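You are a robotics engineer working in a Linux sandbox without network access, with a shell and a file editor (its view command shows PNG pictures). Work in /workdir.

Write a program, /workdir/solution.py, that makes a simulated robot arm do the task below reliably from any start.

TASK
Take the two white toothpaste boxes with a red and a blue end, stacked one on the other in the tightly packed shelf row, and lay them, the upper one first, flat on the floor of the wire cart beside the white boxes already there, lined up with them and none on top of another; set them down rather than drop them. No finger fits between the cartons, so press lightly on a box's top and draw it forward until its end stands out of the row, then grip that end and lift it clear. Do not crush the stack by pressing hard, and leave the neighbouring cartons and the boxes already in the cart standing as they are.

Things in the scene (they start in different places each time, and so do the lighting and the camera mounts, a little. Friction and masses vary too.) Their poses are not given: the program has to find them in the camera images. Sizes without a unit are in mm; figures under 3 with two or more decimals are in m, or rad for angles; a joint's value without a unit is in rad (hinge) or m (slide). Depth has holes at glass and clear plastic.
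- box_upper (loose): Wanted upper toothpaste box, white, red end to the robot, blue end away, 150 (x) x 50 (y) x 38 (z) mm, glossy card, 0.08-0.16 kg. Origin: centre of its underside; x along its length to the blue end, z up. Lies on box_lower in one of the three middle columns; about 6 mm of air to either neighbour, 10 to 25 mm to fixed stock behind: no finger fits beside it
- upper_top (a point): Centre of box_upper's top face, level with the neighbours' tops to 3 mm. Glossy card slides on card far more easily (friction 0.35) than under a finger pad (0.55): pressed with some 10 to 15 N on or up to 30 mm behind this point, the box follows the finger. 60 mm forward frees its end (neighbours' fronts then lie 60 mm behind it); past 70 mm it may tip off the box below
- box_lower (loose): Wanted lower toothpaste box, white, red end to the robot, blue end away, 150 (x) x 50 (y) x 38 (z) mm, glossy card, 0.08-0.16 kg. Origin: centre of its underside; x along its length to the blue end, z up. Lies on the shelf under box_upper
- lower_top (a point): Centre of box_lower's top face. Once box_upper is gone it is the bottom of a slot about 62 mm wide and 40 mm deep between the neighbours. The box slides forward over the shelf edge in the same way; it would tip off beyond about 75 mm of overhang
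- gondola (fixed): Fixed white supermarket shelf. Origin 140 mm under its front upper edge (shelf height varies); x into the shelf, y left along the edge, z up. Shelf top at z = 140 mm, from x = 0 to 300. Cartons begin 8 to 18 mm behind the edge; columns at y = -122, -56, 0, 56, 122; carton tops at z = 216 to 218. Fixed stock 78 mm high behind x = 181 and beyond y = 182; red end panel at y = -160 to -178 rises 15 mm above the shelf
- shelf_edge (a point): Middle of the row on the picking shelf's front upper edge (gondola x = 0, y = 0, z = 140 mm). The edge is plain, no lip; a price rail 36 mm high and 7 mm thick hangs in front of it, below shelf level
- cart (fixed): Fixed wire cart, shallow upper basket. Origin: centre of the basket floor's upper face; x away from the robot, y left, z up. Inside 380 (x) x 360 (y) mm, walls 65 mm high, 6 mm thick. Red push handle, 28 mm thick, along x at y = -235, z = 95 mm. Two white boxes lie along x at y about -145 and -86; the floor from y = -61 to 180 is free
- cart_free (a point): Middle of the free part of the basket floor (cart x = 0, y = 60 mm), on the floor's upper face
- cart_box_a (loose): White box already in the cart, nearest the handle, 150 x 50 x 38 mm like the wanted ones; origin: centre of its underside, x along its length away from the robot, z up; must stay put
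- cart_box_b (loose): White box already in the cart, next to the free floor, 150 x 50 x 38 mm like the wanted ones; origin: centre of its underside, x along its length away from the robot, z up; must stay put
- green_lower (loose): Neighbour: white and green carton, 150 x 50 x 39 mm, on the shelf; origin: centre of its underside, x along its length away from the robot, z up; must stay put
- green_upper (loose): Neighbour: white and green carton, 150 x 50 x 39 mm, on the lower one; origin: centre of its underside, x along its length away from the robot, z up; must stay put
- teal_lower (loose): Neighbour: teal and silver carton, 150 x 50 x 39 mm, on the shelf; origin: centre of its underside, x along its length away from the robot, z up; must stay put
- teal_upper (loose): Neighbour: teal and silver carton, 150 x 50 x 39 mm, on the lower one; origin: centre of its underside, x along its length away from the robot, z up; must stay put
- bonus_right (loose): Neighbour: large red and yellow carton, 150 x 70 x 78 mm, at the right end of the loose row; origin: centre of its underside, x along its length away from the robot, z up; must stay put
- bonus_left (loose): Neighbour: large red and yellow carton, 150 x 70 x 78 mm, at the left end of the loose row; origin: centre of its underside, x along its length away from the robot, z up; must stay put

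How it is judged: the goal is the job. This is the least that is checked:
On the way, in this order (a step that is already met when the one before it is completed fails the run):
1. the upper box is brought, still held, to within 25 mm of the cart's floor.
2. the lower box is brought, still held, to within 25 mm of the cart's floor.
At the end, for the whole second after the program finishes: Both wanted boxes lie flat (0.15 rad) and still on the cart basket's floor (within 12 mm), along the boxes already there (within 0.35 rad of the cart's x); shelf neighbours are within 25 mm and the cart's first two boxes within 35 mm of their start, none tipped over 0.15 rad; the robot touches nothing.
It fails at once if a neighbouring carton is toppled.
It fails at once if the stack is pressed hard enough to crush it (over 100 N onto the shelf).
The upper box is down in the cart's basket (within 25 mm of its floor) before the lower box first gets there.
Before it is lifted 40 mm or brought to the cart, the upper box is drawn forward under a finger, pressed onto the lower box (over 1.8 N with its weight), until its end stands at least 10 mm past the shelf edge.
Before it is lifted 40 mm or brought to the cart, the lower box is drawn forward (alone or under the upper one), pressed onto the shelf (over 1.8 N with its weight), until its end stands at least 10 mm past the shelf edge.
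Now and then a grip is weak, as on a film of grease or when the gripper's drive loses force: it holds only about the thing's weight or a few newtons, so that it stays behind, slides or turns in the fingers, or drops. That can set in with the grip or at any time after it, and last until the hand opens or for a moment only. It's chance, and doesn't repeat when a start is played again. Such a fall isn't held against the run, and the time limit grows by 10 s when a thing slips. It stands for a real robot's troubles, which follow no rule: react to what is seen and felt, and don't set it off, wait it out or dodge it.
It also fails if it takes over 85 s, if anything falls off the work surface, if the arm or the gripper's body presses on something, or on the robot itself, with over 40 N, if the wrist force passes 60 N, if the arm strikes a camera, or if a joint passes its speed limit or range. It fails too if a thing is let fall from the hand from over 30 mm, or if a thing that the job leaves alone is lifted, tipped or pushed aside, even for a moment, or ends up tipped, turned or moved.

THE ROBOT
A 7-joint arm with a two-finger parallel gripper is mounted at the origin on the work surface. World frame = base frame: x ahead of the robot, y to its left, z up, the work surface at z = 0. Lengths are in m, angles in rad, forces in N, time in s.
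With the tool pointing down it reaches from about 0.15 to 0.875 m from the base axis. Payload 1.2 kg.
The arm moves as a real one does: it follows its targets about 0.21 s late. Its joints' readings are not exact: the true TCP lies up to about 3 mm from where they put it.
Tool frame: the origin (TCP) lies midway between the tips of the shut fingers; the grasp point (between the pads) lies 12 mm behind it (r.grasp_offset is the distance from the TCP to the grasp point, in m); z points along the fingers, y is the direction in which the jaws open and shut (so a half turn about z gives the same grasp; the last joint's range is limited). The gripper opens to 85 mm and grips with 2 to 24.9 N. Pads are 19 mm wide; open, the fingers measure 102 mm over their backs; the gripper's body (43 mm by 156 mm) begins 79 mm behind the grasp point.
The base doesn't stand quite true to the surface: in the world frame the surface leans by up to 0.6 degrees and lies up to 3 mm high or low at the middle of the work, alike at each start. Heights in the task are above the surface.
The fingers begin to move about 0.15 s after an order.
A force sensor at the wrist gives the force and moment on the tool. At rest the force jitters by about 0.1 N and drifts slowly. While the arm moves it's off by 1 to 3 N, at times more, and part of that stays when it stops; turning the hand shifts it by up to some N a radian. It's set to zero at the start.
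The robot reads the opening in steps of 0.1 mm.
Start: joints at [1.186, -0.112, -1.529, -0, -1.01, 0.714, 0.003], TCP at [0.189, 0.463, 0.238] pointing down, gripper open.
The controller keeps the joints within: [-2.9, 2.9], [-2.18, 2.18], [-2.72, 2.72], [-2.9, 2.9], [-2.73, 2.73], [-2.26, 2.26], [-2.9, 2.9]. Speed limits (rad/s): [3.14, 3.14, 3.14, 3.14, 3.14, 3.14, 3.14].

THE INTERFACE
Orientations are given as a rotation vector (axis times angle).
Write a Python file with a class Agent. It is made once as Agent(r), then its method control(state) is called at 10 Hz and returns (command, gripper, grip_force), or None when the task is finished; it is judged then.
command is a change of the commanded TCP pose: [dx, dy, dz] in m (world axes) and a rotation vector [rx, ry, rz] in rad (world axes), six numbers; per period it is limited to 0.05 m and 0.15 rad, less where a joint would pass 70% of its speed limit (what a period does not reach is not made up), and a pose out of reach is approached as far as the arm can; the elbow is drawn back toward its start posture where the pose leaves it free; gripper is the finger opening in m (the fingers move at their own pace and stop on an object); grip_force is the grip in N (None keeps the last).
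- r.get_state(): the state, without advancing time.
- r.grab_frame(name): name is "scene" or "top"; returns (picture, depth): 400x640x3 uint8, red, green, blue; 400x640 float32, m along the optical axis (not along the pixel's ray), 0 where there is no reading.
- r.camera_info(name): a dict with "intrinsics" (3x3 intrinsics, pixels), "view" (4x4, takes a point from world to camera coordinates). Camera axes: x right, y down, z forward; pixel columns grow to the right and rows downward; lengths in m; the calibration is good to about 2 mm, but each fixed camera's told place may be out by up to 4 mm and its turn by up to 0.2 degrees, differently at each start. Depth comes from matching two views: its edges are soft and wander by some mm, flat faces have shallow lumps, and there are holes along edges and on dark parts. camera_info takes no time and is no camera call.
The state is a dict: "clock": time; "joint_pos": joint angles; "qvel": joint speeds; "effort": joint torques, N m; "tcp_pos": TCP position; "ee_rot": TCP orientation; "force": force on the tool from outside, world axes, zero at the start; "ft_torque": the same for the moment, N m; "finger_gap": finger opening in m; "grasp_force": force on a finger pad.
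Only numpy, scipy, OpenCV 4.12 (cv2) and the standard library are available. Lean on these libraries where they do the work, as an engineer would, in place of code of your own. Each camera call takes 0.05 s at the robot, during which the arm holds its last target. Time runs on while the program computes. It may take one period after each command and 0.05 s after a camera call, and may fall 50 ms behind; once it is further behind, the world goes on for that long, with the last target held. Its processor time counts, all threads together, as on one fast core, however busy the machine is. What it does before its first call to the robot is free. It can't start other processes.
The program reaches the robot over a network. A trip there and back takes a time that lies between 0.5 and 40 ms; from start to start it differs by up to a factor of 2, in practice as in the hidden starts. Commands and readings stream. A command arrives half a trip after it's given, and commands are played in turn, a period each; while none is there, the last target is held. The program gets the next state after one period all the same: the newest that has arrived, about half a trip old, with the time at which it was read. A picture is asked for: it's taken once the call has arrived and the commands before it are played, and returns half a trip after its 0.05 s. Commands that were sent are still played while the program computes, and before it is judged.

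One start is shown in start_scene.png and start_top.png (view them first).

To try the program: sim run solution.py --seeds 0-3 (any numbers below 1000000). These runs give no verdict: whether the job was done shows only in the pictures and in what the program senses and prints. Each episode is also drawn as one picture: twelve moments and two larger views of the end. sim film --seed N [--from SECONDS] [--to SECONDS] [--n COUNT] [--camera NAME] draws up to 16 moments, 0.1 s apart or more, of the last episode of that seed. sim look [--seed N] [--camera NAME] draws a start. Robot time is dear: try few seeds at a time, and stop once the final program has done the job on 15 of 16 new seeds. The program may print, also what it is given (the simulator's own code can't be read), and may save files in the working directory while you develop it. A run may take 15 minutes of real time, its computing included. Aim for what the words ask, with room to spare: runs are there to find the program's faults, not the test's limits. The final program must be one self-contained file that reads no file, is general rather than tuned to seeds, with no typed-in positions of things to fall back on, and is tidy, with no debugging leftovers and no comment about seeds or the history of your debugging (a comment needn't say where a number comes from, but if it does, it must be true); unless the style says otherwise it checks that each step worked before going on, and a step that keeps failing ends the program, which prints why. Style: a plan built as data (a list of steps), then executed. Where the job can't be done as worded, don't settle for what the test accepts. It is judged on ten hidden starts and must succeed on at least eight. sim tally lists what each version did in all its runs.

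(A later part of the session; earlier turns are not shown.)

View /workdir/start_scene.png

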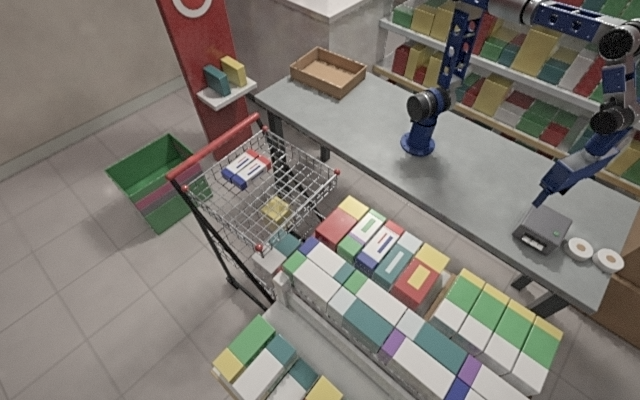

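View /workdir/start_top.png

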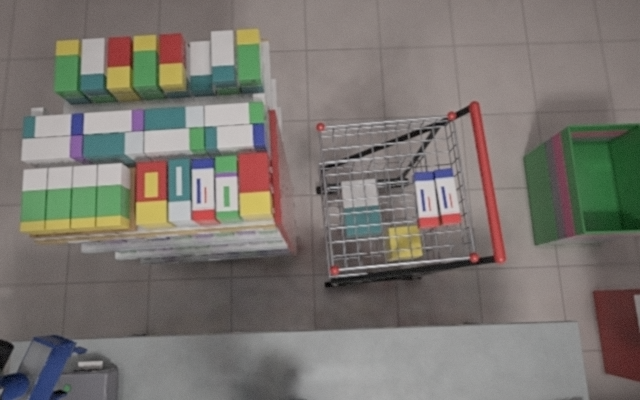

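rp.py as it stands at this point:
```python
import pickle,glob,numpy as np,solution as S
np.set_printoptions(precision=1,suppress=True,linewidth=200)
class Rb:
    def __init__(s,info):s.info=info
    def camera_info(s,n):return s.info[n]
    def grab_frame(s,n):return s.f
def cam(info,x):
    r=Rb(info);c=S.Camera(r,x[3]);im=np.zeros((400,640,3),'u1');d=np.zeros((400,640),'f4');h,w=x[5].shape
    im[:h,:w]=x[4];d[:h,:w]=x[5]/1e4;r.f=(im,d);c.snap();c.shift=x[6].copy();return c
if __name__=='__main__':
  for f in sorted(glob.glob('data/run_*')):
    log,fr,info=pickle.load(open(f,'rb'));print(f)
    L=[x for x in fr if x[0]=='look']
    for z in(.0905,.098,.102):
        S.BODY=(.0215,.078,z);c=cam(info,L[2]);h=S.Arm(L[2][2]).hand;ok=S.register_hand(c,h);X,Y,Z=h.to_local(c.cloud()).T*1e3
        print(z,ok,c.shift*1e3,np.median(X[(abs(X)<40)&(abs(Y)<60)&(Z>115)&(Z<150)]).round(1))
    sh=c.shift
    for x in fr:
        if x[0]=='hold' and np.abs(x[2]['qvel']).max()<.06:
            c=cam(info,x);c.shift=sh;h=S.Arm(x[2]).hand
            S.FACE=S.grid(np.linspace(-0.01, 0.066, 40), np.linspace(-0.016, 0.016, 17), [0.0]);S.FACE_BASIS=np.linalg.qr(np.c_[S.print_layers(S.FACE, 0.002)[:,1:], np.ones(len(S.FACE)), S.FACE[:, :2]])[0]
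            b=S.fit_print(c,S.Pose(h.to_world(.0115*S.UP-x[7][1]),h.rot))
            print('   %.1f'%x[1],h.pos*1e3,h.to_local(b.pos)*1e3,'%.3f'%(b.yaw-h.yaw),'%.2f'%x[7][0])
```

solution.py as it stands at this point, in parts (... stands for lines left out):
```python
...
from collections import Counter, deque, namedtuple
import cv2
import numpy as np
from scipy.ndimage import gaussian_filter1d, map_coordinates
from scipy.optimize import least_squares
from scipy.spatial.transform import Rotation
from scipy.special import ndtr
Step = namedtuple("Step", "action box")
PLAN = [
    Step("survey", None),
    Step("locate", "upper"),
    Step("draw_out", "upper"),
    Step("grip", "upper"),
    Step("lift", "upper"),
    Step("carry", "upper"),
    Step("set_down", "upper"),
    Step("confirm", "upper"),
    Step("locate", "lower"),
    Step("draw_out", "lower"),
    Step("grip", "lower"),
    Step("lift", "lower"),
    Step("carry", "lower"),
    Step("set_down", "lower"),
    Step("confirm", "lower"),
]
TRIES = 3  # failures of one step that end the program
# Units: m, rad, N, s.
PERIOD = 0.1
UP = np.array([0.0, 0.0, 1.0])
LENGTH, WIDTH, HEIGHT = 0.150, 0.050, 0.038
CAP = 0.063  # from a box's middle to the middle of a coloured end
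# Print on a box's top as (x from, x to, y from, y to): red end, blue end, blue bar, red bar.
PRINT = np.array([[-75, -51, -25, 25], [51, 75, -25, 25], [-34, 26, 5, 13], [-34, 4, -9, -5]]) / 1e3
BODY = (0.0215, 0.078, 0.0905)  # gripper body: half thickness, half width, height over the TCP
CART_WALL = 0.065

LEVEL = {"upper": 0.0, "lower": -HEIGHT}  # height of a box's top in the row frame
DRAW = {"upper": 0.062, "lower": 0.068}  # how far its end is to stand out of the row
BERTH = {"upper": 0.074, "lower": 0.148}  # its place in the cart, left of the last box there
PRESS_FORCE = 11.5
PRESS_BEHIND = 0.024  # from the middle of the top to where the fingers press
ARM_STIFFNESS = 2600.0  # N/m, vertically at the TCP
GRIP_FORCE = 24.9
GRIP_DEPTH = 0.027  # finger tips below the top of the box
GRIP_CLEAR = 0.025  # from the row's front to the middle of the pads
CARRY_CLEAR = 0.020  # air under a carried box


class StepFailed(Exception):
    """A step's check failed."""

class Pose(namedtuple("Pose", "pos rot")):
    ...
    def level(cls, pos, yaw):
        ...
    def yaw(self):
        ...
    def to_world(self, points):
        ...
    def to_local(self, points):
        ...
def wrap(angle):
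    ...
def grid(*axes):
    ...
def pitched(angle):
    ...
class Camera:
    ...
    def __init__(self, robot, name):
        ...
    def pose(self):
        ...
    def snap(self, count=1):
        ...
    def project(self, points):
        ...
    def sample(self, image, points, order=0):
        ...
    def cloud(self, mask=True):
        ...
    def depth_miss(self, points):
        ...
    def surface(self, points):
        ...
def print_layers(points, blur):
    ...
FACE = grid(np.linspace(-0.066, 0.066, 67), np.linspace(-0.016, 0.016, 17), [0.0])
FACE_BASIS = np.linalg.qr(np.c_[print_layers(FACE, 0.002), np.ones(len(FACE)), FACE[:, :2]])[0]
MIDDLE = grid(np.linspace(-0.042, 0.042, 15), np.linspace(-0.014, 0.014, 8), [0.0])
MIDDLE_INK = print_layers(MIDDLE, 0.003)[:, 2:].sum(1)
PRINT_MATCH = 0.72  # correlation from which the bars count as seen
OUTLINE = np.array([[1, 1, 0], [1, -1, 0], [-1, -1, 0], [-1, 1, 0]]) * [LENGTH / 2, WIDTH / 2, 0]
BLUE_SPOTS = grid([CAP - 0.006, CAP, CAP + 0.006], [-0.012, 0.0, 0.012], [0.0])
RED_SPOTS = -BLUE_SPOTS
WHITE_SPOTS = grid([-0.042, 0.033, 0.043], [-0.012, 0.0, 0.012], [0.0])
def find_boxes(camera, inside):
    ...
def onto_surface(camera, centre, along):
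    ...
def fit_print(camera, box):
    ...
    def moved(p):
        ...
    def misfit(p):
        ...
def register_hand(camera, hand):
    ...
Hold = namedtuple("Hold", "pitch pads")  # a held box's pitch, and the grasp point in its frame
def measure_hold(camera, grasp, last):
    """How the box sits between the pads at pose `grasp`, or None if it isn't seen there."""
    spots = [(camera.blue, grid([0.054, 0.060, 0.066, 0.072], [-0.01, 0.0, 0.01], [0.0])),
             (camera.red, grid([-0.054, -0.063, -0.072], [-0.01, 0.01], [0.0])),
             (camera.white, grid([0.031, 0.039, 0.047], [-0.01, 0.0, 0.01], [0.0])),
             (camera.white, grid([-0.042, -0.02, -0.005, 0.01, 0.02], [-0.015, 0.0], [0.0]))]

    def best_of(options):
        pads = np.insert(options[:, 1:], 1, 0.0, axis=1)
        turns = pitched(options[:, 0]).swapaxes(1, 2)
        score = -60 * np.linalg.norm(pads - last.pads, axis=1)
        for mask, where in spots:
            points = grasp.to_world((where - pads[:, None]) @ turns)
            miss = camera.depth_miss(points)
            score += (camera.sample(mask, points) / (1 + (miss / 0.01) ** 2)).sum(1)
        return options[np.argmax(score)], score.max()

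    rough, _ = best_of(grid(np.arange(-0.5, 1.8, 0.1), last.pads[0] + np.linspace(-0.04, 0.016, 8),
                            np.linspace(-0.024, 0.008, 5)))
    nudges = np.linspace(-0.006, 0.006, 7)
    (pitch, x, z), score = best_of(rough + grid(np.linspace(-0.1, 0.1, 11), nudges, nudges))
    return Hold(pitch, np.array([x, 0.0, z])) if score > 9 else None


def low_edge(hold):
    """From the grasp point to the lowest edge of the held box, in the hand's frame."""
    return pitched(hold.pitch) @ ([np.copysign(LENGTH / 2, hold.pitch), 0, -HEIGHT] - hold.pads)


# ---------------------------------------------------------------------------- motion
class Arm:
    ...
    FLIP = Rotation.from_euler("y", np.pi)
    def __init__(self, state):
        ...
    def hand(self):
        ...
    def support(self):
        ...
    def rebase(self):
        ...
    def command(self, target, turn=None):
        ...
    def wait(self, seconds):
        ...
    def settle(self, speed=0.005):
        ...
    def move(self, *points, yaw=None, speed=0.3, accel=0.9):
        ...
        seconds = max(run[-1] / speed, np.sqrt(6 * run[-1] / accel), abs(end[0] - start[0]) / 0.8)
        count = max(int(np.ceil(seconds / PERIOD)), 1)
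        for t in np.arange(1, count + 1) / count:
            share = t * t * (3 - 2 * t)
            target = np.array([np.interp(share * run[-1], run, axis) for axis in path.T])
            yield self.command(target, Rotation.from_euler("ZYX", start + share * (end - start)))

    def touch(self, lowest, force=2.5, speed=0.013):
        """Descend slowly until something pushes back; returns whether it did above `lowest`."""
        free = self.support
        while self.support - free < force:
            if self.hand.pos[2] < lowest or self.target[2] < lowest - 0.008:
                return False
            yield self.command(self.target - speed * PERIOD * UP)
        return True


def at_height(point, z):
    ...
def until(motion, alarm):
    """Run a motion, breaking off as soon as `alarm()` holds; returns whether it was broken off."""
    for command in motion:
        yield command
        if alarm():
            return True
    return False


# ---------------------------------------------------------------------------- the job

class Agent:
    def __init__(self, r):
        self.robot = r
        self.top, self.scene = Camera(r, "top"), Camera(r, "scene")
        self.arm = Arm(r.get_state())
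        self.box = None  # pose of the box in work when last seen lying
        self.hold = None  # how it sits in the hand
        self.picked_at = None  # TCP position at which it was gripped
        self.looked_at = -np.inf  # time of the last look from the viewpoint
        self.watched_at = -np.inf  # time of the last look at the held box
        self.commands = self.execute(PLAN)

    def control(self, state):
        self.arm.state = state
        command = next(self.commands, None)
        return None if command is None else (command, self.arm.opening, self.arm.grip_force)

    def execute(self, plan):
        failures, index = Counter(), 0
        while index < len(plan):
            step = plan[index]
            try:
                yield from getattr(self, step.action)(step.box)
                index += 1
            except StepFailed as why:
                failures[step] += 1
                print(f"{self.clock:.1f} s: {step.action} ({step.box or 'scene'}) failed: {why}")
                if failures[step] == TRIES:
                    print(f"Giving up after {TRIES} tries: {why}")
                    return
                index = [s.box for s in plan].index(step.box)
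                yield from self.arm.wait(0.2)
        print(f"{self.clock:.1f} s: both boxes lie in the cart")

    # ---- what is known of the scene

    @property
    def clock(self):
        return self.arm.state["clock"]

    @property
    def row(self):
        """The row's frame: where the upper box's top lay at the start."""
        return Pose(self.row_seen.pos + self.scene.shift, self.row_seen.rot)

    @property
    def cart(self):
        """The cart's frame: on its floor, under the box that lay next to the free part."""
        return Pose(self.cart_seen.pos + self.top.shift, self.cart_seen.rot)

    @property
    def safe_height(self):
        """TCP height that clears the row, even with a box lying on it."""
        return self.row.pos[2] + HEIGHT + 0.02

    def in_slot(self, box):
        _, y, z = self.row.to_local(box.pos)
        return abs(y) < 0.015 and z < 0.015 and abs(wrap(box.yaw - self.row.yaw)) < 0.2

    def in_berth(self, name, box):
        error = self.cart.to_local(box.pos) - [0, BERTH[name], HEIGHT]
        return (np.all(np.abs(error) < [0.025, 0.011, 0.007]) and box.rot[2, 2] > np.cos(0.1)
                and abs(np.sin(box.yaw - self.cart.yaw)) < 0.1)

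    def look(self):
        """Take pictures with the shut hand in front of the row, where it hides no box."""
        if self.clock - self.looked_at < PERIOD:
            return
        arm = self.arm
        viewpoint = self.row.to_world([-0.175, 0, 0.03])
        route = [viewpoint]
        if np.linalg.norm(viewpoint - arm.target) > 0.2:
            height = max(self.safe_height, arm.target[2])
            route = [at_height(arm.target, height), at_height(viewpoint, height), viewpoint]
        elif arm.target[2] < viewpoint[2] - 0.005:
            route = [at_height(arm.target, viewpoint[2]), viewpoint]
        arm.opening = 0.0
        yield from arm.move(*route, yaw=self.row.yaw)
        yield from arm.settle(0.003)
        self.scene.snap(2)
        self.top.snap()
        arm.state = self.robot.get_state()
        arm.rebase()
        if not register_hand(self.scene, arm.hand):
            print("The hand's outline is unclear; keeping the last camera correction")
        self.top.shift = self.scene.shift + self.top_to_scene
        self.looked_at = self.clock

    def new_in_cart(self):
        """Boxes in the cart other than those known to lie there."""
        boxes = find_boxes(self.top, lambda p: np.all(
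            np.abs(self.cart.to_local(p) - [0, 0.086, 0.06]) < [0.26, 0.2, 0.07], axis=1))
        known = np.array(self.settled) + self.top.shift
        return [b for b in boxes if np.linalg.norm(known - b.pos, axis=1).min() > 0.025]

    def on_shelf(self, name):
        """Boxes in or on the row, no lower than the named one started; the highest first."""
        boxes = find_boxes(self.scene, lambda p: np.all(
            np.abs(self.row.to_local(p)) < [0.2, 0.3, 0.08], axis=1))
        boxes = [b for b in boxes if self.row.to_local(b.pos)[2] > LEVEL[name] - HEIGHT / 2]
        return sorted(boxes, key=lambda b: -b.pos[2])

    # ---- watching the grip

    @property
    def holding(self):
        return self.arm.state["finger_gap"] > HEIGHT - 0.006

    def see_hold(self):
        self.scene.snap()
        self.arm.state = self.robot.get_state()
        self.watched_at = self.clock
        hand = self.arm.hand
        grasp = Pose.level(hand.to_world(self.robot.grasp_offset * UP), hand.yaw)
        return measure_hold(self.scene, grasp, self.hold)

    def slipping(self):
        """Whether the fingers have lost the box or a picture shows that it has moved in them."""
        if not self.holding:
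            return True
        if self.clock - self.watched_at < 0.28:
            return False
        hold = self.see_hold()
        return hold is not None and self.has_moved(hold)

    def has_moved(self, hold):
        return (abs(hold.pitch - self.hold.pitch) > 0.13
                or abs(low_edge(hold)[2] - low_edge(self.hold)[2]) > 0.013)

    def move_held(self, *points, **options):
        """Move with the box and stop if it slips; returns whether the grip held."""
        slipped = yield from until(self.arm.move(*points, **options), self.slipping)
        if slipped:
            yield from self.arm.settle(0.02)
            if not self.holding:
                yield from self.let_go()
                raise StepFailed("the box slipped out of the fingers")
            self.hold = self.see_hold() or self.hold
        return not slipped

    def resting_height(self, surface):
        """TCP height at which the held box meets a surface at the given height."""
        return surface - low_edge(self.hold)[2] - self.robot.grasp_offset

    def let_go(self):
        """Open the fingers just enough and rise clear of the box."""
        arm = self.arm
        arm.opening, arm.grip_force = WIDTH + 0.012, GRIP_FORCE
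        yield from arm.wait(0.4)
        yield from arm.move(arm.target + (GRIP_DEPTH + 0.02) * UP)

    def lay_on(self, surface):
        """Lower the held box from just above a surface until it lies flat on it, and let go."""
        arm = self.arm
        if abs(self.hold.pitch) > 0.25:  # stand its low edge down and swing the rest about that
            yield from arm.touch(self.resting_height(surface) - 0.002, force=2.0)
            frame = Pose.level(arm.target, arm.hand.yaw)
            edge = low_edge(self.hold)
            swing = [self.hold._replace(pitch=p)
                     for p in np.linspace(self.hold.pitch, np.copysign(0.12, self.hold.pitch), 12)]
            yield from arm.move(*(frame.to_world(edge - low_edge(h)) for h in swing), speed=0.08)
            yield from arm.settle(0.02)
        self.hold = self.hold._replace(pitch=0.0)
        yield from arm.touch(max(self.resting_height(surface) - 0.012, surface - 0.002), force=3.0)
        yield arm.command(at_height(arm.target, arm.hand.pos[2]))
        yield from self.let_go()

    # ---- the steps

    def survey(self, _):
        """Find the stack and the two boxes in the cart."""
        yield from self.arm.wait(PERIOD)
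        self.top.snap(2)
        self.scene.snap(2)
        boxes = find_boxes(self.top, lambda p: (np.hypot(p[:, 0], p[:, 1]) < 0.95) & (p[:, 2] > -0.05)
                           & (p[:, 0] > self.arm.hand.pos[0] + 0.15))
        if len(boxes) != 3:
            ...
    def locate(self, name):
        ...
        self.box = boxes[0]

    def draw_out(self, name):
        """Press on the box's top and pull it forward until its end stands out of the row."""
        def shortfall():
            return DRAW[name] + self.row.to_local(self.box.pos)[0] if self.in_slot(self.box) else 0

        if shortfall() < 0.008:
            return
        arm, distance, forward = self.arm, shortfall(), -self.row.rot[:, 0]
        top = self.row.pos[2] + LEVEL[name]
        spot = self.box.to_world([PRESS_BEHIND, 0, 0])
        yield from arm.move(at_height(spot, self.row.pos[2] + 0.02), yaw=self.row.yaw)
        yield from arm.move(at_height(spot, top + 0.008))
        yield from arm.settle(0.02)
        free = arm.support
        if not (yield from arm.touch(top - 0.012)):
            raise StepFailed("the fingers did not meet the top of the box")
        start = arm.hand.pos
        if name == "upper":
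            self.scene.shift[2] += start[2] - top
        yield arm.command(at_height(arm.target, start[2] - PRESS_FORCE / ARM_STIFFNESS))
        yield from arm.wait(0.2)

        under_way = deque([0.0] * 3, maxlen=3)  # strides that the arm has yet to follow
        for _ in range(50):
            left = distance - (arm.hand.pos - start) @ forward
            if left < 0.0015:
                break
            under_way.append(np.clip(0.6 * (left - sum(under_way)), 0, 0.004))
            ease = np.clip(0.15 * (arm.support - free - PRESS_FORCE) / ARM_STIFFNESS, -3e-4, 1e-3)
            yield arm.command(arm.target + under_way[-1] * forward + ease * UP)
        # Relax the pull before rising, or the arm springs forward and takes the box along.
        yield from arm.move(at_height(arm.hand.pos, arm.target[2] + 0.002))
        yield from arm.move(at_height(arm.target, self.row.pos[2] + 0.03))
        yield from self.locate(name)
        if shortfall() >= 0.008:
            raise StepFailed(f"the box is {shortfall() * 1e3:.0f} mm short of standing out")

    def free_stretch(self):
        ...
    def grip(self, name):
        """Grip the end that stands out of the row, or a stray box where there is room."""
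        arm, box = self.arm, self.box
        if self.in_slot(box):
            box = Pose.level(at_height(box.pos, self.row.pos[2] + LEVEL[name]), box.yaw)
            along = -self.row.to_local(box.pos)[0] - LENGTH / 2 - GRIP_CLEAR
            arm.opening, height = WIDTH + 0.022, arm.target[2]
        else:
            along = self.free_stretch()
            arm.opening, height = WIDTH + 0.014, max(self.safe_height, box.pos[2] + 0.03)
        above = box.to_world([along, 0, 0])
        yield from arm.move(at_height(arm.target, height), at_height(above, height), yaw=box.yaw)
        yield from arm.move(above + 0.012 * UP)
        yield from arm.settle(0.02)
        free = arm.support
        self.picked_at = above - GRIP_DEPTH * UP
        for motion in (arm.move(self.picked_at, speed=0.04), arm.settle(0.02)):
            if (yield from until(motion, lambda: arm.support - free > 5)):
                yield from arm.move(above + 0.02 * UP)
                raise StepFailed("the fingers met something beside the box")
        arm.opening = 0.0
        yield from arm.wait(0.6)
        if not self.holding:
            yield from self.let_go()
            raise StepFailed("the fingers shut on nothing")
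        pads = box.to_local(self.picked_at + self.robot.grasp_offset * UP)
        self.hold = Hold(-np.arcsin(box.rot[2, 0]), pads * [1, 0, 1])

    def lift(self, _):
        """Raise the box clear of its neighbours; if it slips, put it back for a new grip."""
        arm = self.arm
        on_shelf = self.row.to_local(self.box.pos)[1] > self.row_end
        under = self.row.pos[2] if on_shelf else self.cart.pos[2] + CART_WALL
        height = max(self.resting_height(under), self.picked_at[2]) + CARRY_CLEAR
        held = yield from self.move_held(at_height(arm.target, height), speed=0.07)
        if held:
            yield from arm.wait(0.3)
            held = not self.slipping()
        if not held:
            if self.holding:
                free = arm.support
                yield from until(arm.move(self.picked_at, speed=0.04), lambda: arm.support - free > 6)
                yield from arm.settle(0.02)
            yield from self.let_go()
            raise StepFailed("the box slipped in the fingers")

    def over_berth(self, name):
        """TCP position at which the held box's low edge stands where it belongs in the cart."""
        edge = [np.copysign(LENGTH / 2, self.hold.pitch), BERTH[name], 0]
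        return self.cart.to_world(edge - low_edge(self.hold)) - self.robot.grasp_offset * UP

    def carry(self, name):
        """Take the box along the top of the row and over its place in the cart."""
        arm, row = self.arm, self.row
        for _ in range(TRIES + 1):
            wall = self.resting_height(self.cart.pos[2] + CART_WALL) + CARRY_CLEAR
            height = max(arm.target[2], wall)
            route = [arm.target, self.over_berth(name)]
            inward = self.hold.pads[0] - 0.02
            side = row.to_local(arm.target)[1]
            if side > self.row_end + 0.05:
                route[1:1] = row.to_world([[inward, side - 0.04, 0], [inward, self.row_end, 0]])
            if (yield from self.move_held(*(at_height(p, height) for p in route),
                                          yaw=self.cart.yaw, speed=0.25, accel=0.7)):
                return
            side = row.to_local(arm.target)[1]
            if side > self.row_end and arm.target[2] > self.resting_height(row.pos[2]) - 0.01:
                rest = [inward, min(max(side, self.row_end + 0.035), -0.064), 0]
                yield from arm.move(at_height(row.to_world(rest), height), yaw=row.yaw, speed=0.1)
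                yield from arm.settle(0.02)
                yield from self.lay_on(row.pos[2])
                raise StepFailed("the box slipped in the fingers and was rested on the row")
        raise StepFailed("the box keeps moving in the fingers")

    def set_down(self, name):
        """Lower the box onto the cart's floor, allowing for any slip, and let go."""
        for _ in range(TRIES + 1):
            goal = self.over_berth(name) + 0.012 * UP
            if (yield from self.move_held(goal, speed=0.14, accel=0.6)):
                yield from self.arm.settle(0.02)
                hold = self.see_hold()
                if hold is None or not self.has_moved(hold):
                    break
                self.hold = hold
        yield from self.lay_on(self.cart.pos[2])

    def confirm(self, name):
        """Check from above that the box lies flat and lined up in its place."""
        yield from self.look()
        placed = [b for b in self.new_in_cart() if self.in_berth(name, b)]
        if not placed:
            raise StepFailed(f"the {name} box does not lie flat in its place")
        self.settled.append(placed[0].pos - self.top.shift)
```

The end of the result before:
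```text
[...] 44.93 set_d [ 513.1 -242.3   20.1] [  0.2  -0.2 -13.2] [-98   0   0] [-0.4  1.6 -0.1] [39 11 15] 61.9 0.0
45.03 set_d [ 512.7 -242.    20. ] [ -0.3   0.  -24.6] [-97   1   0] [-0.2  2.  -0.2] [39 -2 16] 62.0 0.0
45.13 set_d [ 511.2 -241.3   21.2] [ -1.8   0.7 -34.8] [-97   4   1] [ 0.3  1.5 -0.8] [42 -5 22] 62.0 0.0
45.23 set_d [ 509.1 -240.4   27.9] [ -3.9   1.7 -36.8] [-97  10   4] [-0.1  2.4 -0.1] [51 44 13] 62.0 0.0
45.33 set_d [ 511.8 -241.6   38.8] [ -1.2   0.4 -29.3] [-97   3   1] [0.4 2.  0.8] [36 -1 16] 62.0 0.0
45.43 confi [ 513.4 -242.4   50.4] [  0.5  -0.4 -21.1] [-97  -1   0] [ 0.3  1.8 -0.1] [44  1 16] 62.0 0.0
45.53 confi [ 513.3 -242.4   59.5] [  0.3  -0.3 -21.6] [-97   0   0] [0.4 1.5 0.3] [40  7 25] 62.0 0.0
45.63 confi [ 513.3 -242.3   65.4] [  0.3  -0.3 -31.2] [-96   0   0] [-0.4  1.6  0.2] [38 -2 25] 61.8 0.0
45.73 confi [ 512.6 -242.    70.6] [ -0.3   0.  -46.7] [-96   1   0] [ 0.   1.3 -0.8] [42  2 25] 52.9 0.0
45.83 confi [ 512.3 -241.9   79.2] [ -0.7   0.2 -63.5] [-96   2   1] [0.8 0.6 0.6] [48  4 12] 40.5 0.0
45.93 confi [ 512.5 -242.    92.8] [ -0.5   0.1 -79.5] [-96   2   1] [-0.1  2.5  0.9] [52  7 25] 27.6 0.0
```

```bash
cd /workdir; cat > v7.py <<'E'
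from rp import *
import cv2
S.BODY=(.0215,.078,.100);rows=[]
for f in sorted(glob.glob('data/run_*')):
    log,fr,info=pickle.load(open(f,'rb'))
    L=[x for x in fr if x[0]=='look'];x=L[2]
    c=cam(info,x);h=S.Arm(x[2]).hand;S.register_hand(c,h);print(f,c.shift*1e3)
    v=h.to_local(c.pose.pos);n=np.array([-v[1],v[0],0])/np.hypot(*v[:2])
    t=np.arange(-.1,.1,.00025)+.000125;z=np.arange(.16,-.02,-.00025)
    P=h.to_world(np.where(z[:,None,None]>.075,t[None,:,None]*[0,1,0]+[.0215,0,0],t[None,:,None]*n)+z[:,None,None]*S.UP)
    im=np.stack([c.sample(c.rgb[...,k],P,3) for k in(2,1,0)],-1)
    for zz in(.015,.03):
        p=im[np.abs(z-zz)<.005].mean(0);m=np.abs(t)<.03
        b=(p[:,0]-p[:,2])[m];b=np.maximum(b-(b.max()+b.min())/2,0)
        d=-p[m,2];d=np.maximum(d-(d.max()+np.median(d))/2,0)
        print('  ',zz,'blue %.1f dark %.1f'%(np.average(t[m],weights=b>0)*1e3,np.average(t[m],weights=d>0)*1e3))
    im=np.clip(im*1.4,0,255).astype('u1')
    for u in(88,400,712):im[::3,u]=(0,255,255)
    rows.append(im)
cv2.imwrite('a.png',np.vstack([np.hstack(rows[:2]),np.hstack(rows[2:4])]))
E
python3 v7.py
```

View /workdir/a.png

```text
data/run_30521.pkl [-2.3 -0.3 -2.6]
   0.015 blue -0.2 dark -4.2
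   0.03 blue -2.6 dark -4.1
data/run_513894.pkl [-1.2 -0.7  0.6]
   0.015 blue 1.0 dark 0.5
   0.03 blue 0.3 dark 0.4
data/run_58118.pkl [ 1.  -3.8  3.4]
   0.015 blue 2.5 dark -0.5
   0.03 blue 0.8 dark 0.0
data/run_995860.pkl [ 1.7 -0.6 -2.4]
   0.015 blue 2.1 dark -0.6
   0.03 blue -0.6 dark -0.4
```

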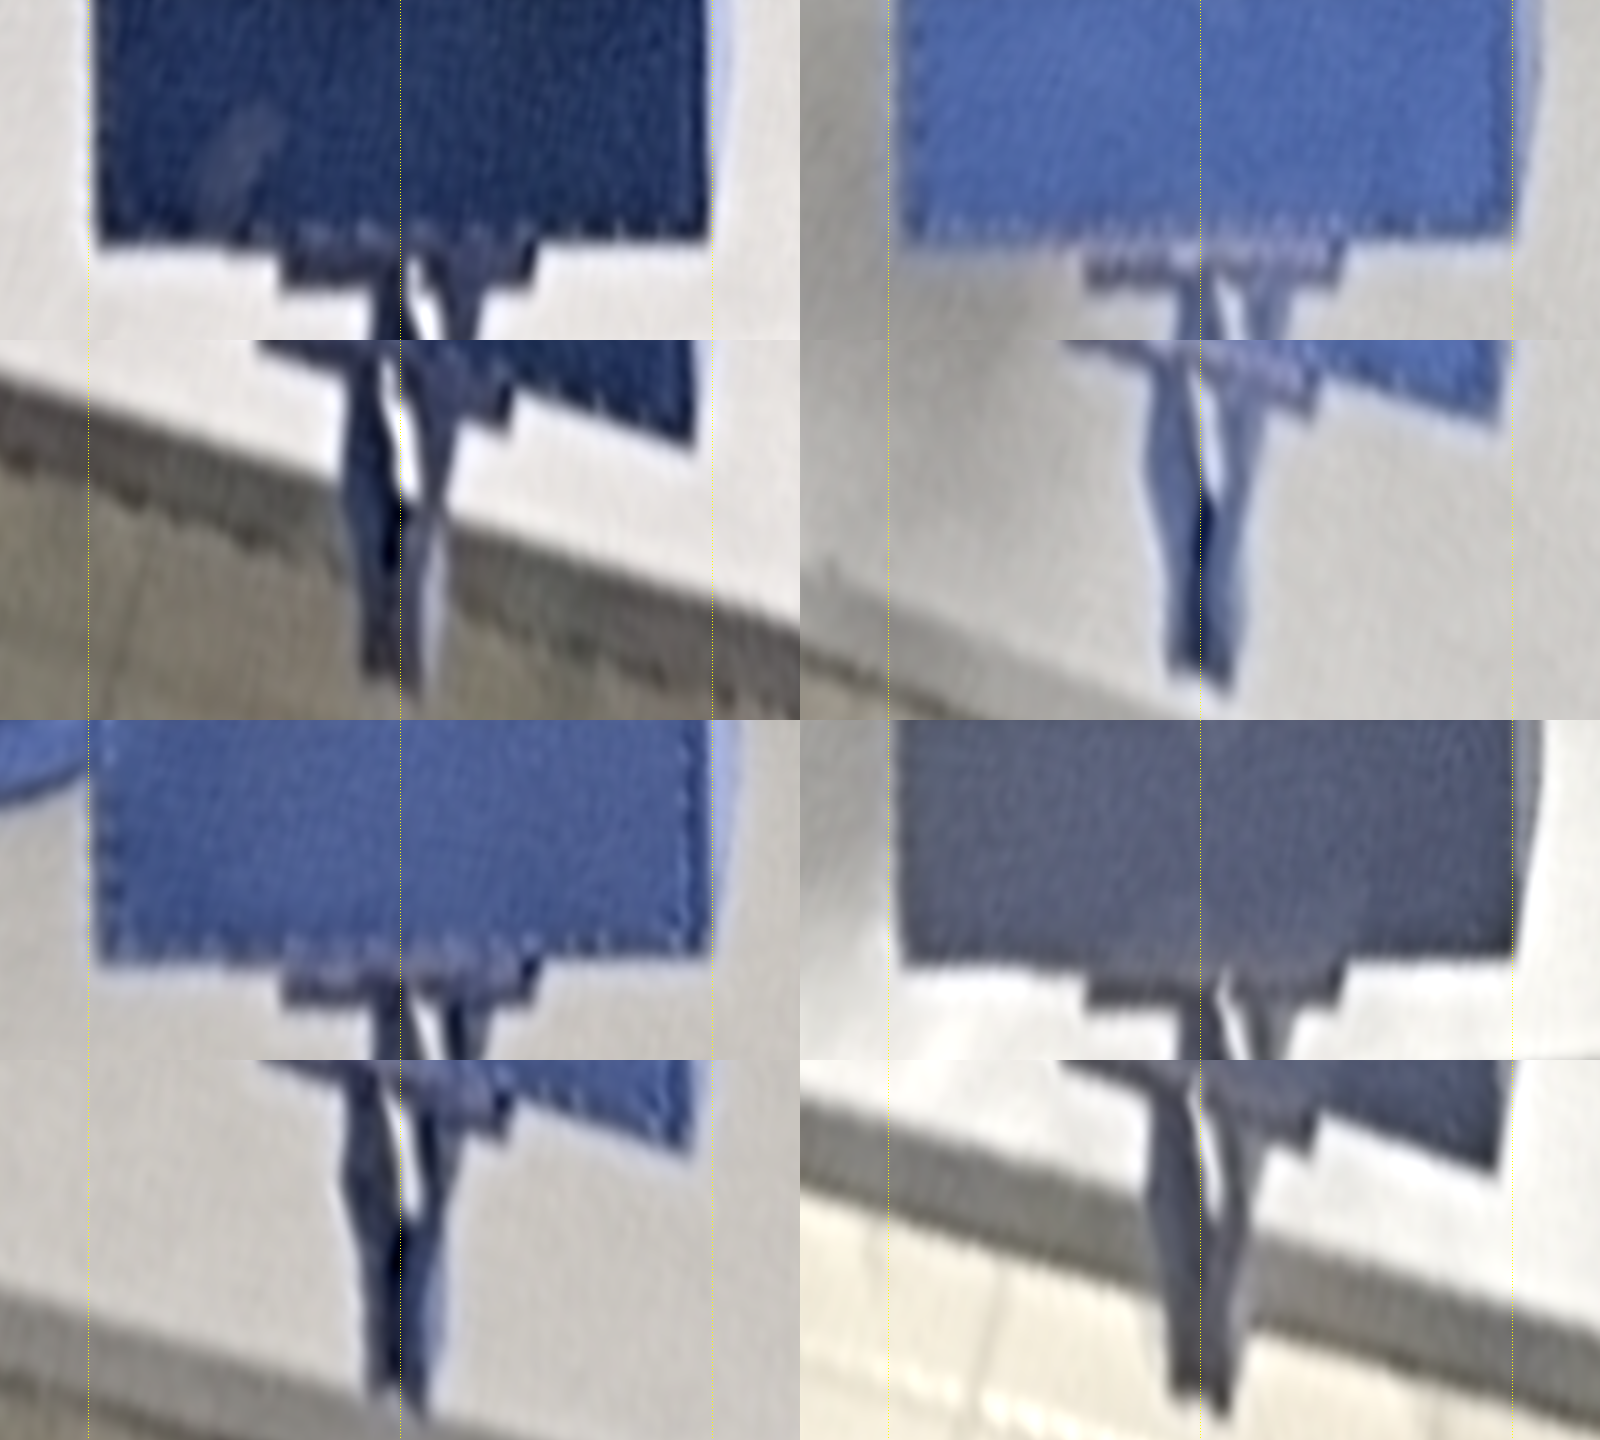

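```bash
cd /workdir; python3 - <<'E'
s=open('solution.py').read()
def rep(a,b):
    global s
    assert s.count(a)==1,a
    s=s.replace(a,b)
def between(a,b,new):
    global s
    i=s.index(a);j=s.index(b,i);s=s[:i]+new+s[j:]
rep("BODY = (0.0215, 0.078, 0.0905)  # gripper body: half thickness, half width, height over the TCP","BODY = (0.0215, 0.078, 0.100)  # gripper's blue housing: half thickness, half width, height over TCP")
rep('DRAW = {"upper": 0.062, "lower": 0.068}  # how far its end is to stand out of the row\n','')
rep("PRESS_FORCE = 11.5","DRAW = 0.063  # how far a box's end is to stand out of the row\nDRAW_SLACK = 0.008\nPRESS_FORCE = 11.5")
rep("DRAW[name]","DRAW");rep("shortfall() < 0.008","shortfall() < DRAW_SLACK");rep("shortfall() >= 0.008","shortfall() >= DRAW_SLACK")
rep("GRIP_FORCE = 24.9\n","GRIP_FORCE = 24.9\nHINGE_FORCE = 7.0  # a grip in which a box that stands on one edge can turn flat\n")
rep('''            yield arm.command(arm.target + under_way[-1] * forward + ease * UP)''','''            astray = (arm.hand.pos - start) @ self.row.rot[:, 1]
            yield arm.command(arm.target + self.row.rot @ [-under_way[-1], -0.2 * astray, ease])''')
rep('''    def touch(self, lowest, force=2.5, speed=0.013):
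        """Descend slowly until something pushes back; returns whether it did above `lowest`."""
        free = self.support
        while self.support - free < force:''','''    def touch(self, lowest, support, speed=0.013):
        """Descend slowly until the wrist reads `support`; returns whether it did above `lowest`."""
        while self.support < support:''')
rep("arm.touch(top - 0.012)","arm.touch(top - 0.012, free + 2.5)")
between("    def see_hold(self):","    def has_moved",'''    def see_hold(self):
        before = self.arm.hand
        self.scene.snap()
        self.arm.state = self.robot.get_state()
        self.watched_at = self.clock
        after = self.arm.hand
        grasp = Pose.level((before.pos + after.pos) / 2 + self.robot.grasp_offset * UP, after.yaw)
        return measure_hold(self.scene, grasp, self.hold)

    def slipping(self):
        """Whether the fingers have lost the box or a picture shows that it has moved in them."""
        if not self.holding:
            return True
        if self.clock - self.watched_at < 0.28:
            return False
        hold = self.see_hold()
        return hold is not None and self.has_moved(hold)

    def insecure(self):
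        return self.arm.state["grasp_force"] < GRIP_FORCE / 3 or self.slipping()

''')
between("    def move_held(","    def resting_height",'''    def move_held(self, motion, alarm):
        """Move with the box; on an alarm stop and see how it sits. Returns whether all went well."""
        if not (yield from until(motion, alarm)):
            return True
        yield from self.arm.settle(0.02)
        if not self.holding:
            yield from self.let_go()
            raise StepFailed("the box slipped out of the fingers")
        self.hold = self.see_hold() or self.hold
        return False

''')
between("    def lay_on(","    # ---- the steps",'''    def lay_on(self, surface):
        """Lower the held box from just above a surface until it lies flat on it, and let go."""
        arm, hold, free = self.arm, self.hold, self.arm.support
        steep = abs(hold.pitch) > 0.25
        lowest = self.resting_height(surface) - (0.004 if steep else 0.012)
        yield from arm.touch(max(lowest, surface - 0.002), free + 2.5)
        self.hold = hold._replace(pitch=0.0)
        if arm.hand.pos[2] > self.resting_height(surface) + 0.003:  # only one edge is down
            arm.grip_force = HINGE_FORCE
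            yield from arm.wait(0.3)
            if steep:
                frame = Pose.level(at_height(arm.target, arm.hand.pos[2]), arm.hand.yaw)
                swing = [low_edge(hold) - low_edge(hold._replace(pitch=pitch))
                         for pitch in np.linspace(hold.pitch, np.copysign(0.12, hold.pitch), 12)]
                yield from arm.move(*frame.to_world(swing), speed=0.08)
                yield from arm.settle(0.02)
            yield from arm.touch(surface - 0.002, free + 3.5)
        yield arm.command(at_height(arm.target, arm.hand.pos[2]))
        yield from self.let_go()

''')
rep('''        arm.opening = 0.0
        yield from arm.wait(0.6)
''','''        for opening in WIDTH + np.array([0.009, 0.006, 0.003, 0.0]):  # meet the box gently
            arm.opening = opening
            yield from arm.wait(PERIOD)
        arm.opening = 0.0
        yield from arm.wait(0.4)
''')
between("        held = yield from self.move_held(at_height","    def over_berth",'''        for motion in (arm.move(at_height(arm.target, height), speed=0.07), arm.wait(0.3)):
            if not (yield from self.move_held(motion, self.insecure)):
                free = arm.support
                arm.grip_force = HINGE_FORCE if abs(self.hold.pitch) > 0.1 else GRIP_FORCE
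                yield from until(arm.move(self.picked_at, speed=0.04), lambda: arm.support - free > 5)
                yield from arm.settle(0.02)
                yield from self.let_go()
                raise StepFailed("the grip did not hold, so the box was put back")

''')
between("    def carry(","    def confirm",'''    def carry(self, name):
        """Take the box along the top of the row and over its place in the cart.

        If the grip fails over the row, the box is rested there for a new grip. Past the row's
        end the cart is the nearest support, so the hand goes on.
        """
        arm, row = self.arm, self.row

        def side():
            return row.to_local(arm.target)[1]

        height, inward = arm.target[2], self.hold.pads[0] - 0.02
        route = [self.over_berth(name)]
        if side() > self.row_end + 0.05:
            route[:0] = row.to_world([[inward, side() - 0.04, 0], [inward, self.row_end, 0]])
        motion = arm.move(*(at_height(p, height) for p in route), yaw=self.cart.yaw, speed=0.25)
        if (yield from self.move_held(motion, lambda: side() > self.row_end and self.insecure())):
            return
        rest = row.to_world([inward, min(max(side(), self.row_end + 0.035), -0.064), 0])
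        yield from arm.move(at_height(rest, height), yaw=row.yaw, speed=0.1)
        yield from arm.settle(0.02)
        yield from self.lay_on(row.pos[2])
        raise StepFailed("the grip did not hold, so the box was rested on the row")

    def set_down(self, name):
        """Lower the box onto the cart's floor, allowing for any slip, and let go."""
        arm = self.arm
        yield from self.move_held(arm.wait(0.2), self.slipping)
        for _ in range(2 * TRIES):
            goal = self.over_berth(name) + 0.012 * UP
            motion = arm.move(at_height(goal, max(goal[2], arm.target[2])), goal, speed=0.14)
            if (yield from self.move_held(motion, self.slipping)):
                yield from arm.settle(0.02)
                if (yield from self.move_held(arm.wait(PERIOD), self.slipping)):
                    break
        yield from self.lay_on(self.cart.pos[2])

''')
rep("def best_of(options):","def best_of(options, tolerance):")
rep("(miss / 0.01)","(miss / tolerance)")
between("    rough, _ = best_of(","def low_edge",'''    rough, score = best_of(grid(np.arange(-0.5, 1.8, 0.1), last.pads[0] + np.linspace(-0.04, 0.016, 8),
                                np.linspace(-0.024, 0.008, 5)), 0.01)
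    if score < 9:
        return None
    nudges = np.linspace(-0.006, 0.006, 7)
    (pitch, x, z), _ = best_of(rough + grid(np.linspace(-0.14, 0.14, 15), nudges, nudges), 0.004)
    return Hold(pitch, np.array([x, 0.0, z]))


''')
open('solution.py','w').write(s)
E
cat > mk.sh <<'E'
cat solution.py tail.py $1 > dev.py
E
rm data/run_*; sh mk.sh; sim run dev.py --seeds 6-9 | uniq | cut -c1-230
```

```text
seed 6: ran (48.79 s, 0.28 s of it while the program computed)
  peaks (forces smoothed over 0.04 s; joint_speed as a share of its limit): {'wrist_N': 12.45, 'joint_speed': 0.27}
  printed:
      0.1 survey None 
      3.2 locate upper shift[ 1.  -0.7  3.2] box[-0.1 -0.1 -0.2] yaw -0.002
      11.9 locate upper shift[0.2 0.1 3. ] box[-62.7   0.3  -0.8] yaw -0.027
      15.6 grip upper 
      17.2 lift upper (-0.02 -39 -14) (-0.00 -39 -14) (0.02 -39 -16) (0.04 -37 -18)
      20.0 carry upper (0.02 -37 -16) (-0.00 -41 -16) (-0.02 -41 -14) (-0.00 -39 -16)
      25.2 set_down upper (0.04 -41 -18) (-0.00 -39 -16) (0.02 -41 -18) (0.08 -43 -22) (-0.00 -43 -16) (-0.00 -41 -14) (-0.02 -45 -12)
      29.4 confirm upper shift[ 0.6 -0.9  3. ] berth[4.6 3.2 2.1] -0.011
      29.4 locate lower box[-61.4   1.  -38.6] yaw -0.022
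      29.4 draw_out lower 
      33.4 grip lower 
      35.7 lift lower (0.04 -39 -18) (0.02 -41 -14) (0.06 -39 -18) (-0.00 -41 -14) (0.04 -39 -18) (-0.02 -41 -14)
      38.1 carry lower (-0.00 -41 -16) (-0.00 -39 -16) (0.02 -39 -16)
      43.4 set_down lower (-0.00 -43 -16) (-0.00 -43 -16) (0.02 -45 -18) (-0.00 -41 -16) (0.04 -47 -18) (-0.00 -45 -14) (0.06 -45 -18)
      47.4 confirm lower shift[ 0.7 -0.9  3. ] berth[4.6 1.3 0.7] -0.025
    47.4 s: both boxes lie in the cart
    data/run_753582.pkl t2s [ 3.8  1.9 -6.4]
seed 7: ran (48.94 s, 0.42 s of it while the program computed)
  peaks (forces smoothed over 0.04 s; joint_speed as a share of its limit): {'wrist_N': 12.02, 'joint_speed': 0.31}
  printed:
      0.1 survey None 
      3.3 locate upper shift[ 2.1 -1.4  0.9] box[0.2 0.1 0.5] yaw -0.000
      12.3 locate upper shift[-0.2 -0.6 -1.4] box[-61.8   0.9   1.4] yaw -0.017
      16.0 grip upper 
      17.6 lift upper (-0.00 -38 -16) (0.04 -40 -16) (0.02 -38 -16) (-0.00 -38 -16)
      20.1 carry upper (-0.00 -40 -16) (-0.00 -38 -16) (-0.00 -38 -16)
      25.5 set_down upper (-0.02 -42 -16) (-0.00 -38 -16) (-0.02 -40 -16) (-0.00 -40 -18) (-0.02 -38 -16) (-0.00 -38 -16) (-0.02 -40 -14)
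      29.7 confirm upper shift[ 0.3 -1.6 -1.4] berth[ 4.1  3.  -1.6] -0.017
      29.7 locate lower box[-61.7   0.3 -37.7] yaw -0.005
      29.7 draw_out lower 
      33.7 grip lower 
      36.0 lift lower (-0.00 -38 -16) (0.02 -38 -16) (0.02 -40 -16) (0.02 -42 -16) (-0.00 -40 -16) (-0.00 -40 -16)
      38.2 carry lower (-0.00 -36 -16) (-0.02 -40 -16) (-0.00 -40 -16)
      43.7 set_down lower (-0.00 -40 -16) (-0.02 -40 -16) (-0.02 -42 -16) (-0.00 -40 -18) (-0.02 -40 -16) (0.02 -40 -18) (0.02 -36 -18)
      47.5 confirm lower shift[ 0.3 -1.5 -1.4] berth[ 5.   1.6 -3.6] -0.015
    47.5 s: both boxes lie in the cart
    data/run_1041088.pkl t2s [ 2.   3.3 -1.9]
seed 8: ran (58.8 s, 0.3 s of it while the program computed)
  peaks (forces smoothed over 0.04 s; joint_speed as a share of its limit): {'wrist_N': 12.91, 'joint_speed': 0.28}
  printed:
      0.1 survey None 
      3.2 locate upper shift[-4.6 -1.7  0.6] box[0.1 0.  0.2] yaw 0.006
      12.4 locate upper shift[-6.  -2.  -1.4] box[-62.2   0.7  -0.2] yaw -0.014
      16.1 grip upper 
      18.1 lift upper (0.04 -38 -18)
    18.1 s: lift (upper) failed: the grip did not hold, so the box was put back
      20.5 locate upper shift[-6.3 -1.9 -1.4] box[-61.9   2.4   0.2] yaw -0.013
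      20.5 draw_out upper 
      24.2 grip upper 
      25.8 lift upper (0.02 -40 -16) (0.04 -38 -16) (0.02 -38 -16) (0.04 -40 -18)
      28.6 carry upper (0.02 -38 -16) (0.02 -38 -16) (-0.00 -38 -16)
      35.3 set_down upper (0.18 -38 -14) (0.16 -40 -14) (0.16 -40 -14) (0.16 -42 -14) (0.18 -38 -16) (0.20 -34 -18) (0.20 -38 -18)
      39.5 confirm upper shift[-6.  -2.1 -1.4] berth[ 4.1  0.8 -1.2] -0.011
      39.5 locate lower box[-60.6   0.7 -37.5] yaw -0.009
      39.5 draw_out lower 
      43.5 grip lower 
      45.8 lift lower (-0.00 -39 -16) (0.02 -39 -16) (0.02 -39 -16) (-0.00 -41 -16) (0.02 -41 -16) (0.02 -39 -16)
      48.2 carry lower (0.04 -39 -16) (0.04 -41 -18) (-0.00 -41 -16)
      53.4 set_down lower (-0.02 -41 -16) (-0.04 -45 -14) (-0.00 -39 -18) (-0.00 -43 -18) (-0.04 -43 -16) (-0.00 -43 -16) (0.02 -41 -18)
      57.4 confirm lower shift[-6.1 -2.  -1.4] berth[ 1.3  0.1 -1.7] -0.004
    57.4 s: both boxes lie in the cart
    data/run_898089.pkl t2s [ 4.2  2.2 -1.1]
seed 9: ran (44.9 s, 0.3 s of it while the program computed)
  peaks (forces smoothed over 0.04 s; joint_speed as a share of its limit): {'wrist_N': 12.62, 'joint_speed': 0.65}
  printed:
      0.1 survey None 
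      3.3 locate upper shift[ 1.5 -4.4 -0.3] box[-0.2 -0.1 -0.3] yaw 0.003
      11.9 locate upper shift[ 0.4 -4.5 -1.2] box[-61.2   0.3   0.6] yaw 0.000
      15.5 grip upper 
      17.0 lift upper (0.02 -41 -16) (0.04 -39 -16) (-0.00 -41 -14) (0.02 -37 -16)
      19.0 carry upper (-0.02 -41 -14) (0.02 -39 -16)
      24.1 set_down upper (-0.00 -39 -14) (-0.02 -39 -12) (0.02 -41 -18) (-0.00 -43 -16) (-0.04 -39 -14) (0.04 -39 -18) (-0.02 -39 -12)
      27.3 confirm upper shift[ 0.5 -3.7 -1.2] berth[ 1.   0.5 -2.3] -0.013
      27.3 locate lower box[-62.7  -0.3 -38.3] yaw 0.012
      27.3 draw_out lower 
      31.2 grip lower 
      33.4 lift lower (-0.00 -37 -16) (-0.00 -39 -14) (0.06 -37 -14) (0.06 -39 -14) (0.06 -37 -14) (0.04 -39 -14)
      35.2 carry lower (0.06 -37 -16) (0.06 -37 -16)
      40.1 set_down lower (0.06 -37 -14) (0.08 -37 -16) (0.08 -39 -18) (0.04 -37 -16) (-0.00 -41 -14) (0.04 -35 -14) (0.08 -37 -16)
      43.5 confirm lower shift[ 0.4 -4.6 -1.2] berth[ 1.5  2.1 -1.4] -0.002
    43.5 s: both boxes lie in the cart
    data/run_336782.pkl t2s [-6.6  2.2  0.6]
seed 6 drawn, picture: /workdir/pics/film_17_6.png
seed 7 drawn, picture: /workdir/pics/film_17_7.png
seed 8 drawn, picture: /workdir/pics/film_17_8.png
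seed 9 drawn, picture: /workdir/pics/film_17_9.png
4 run
```

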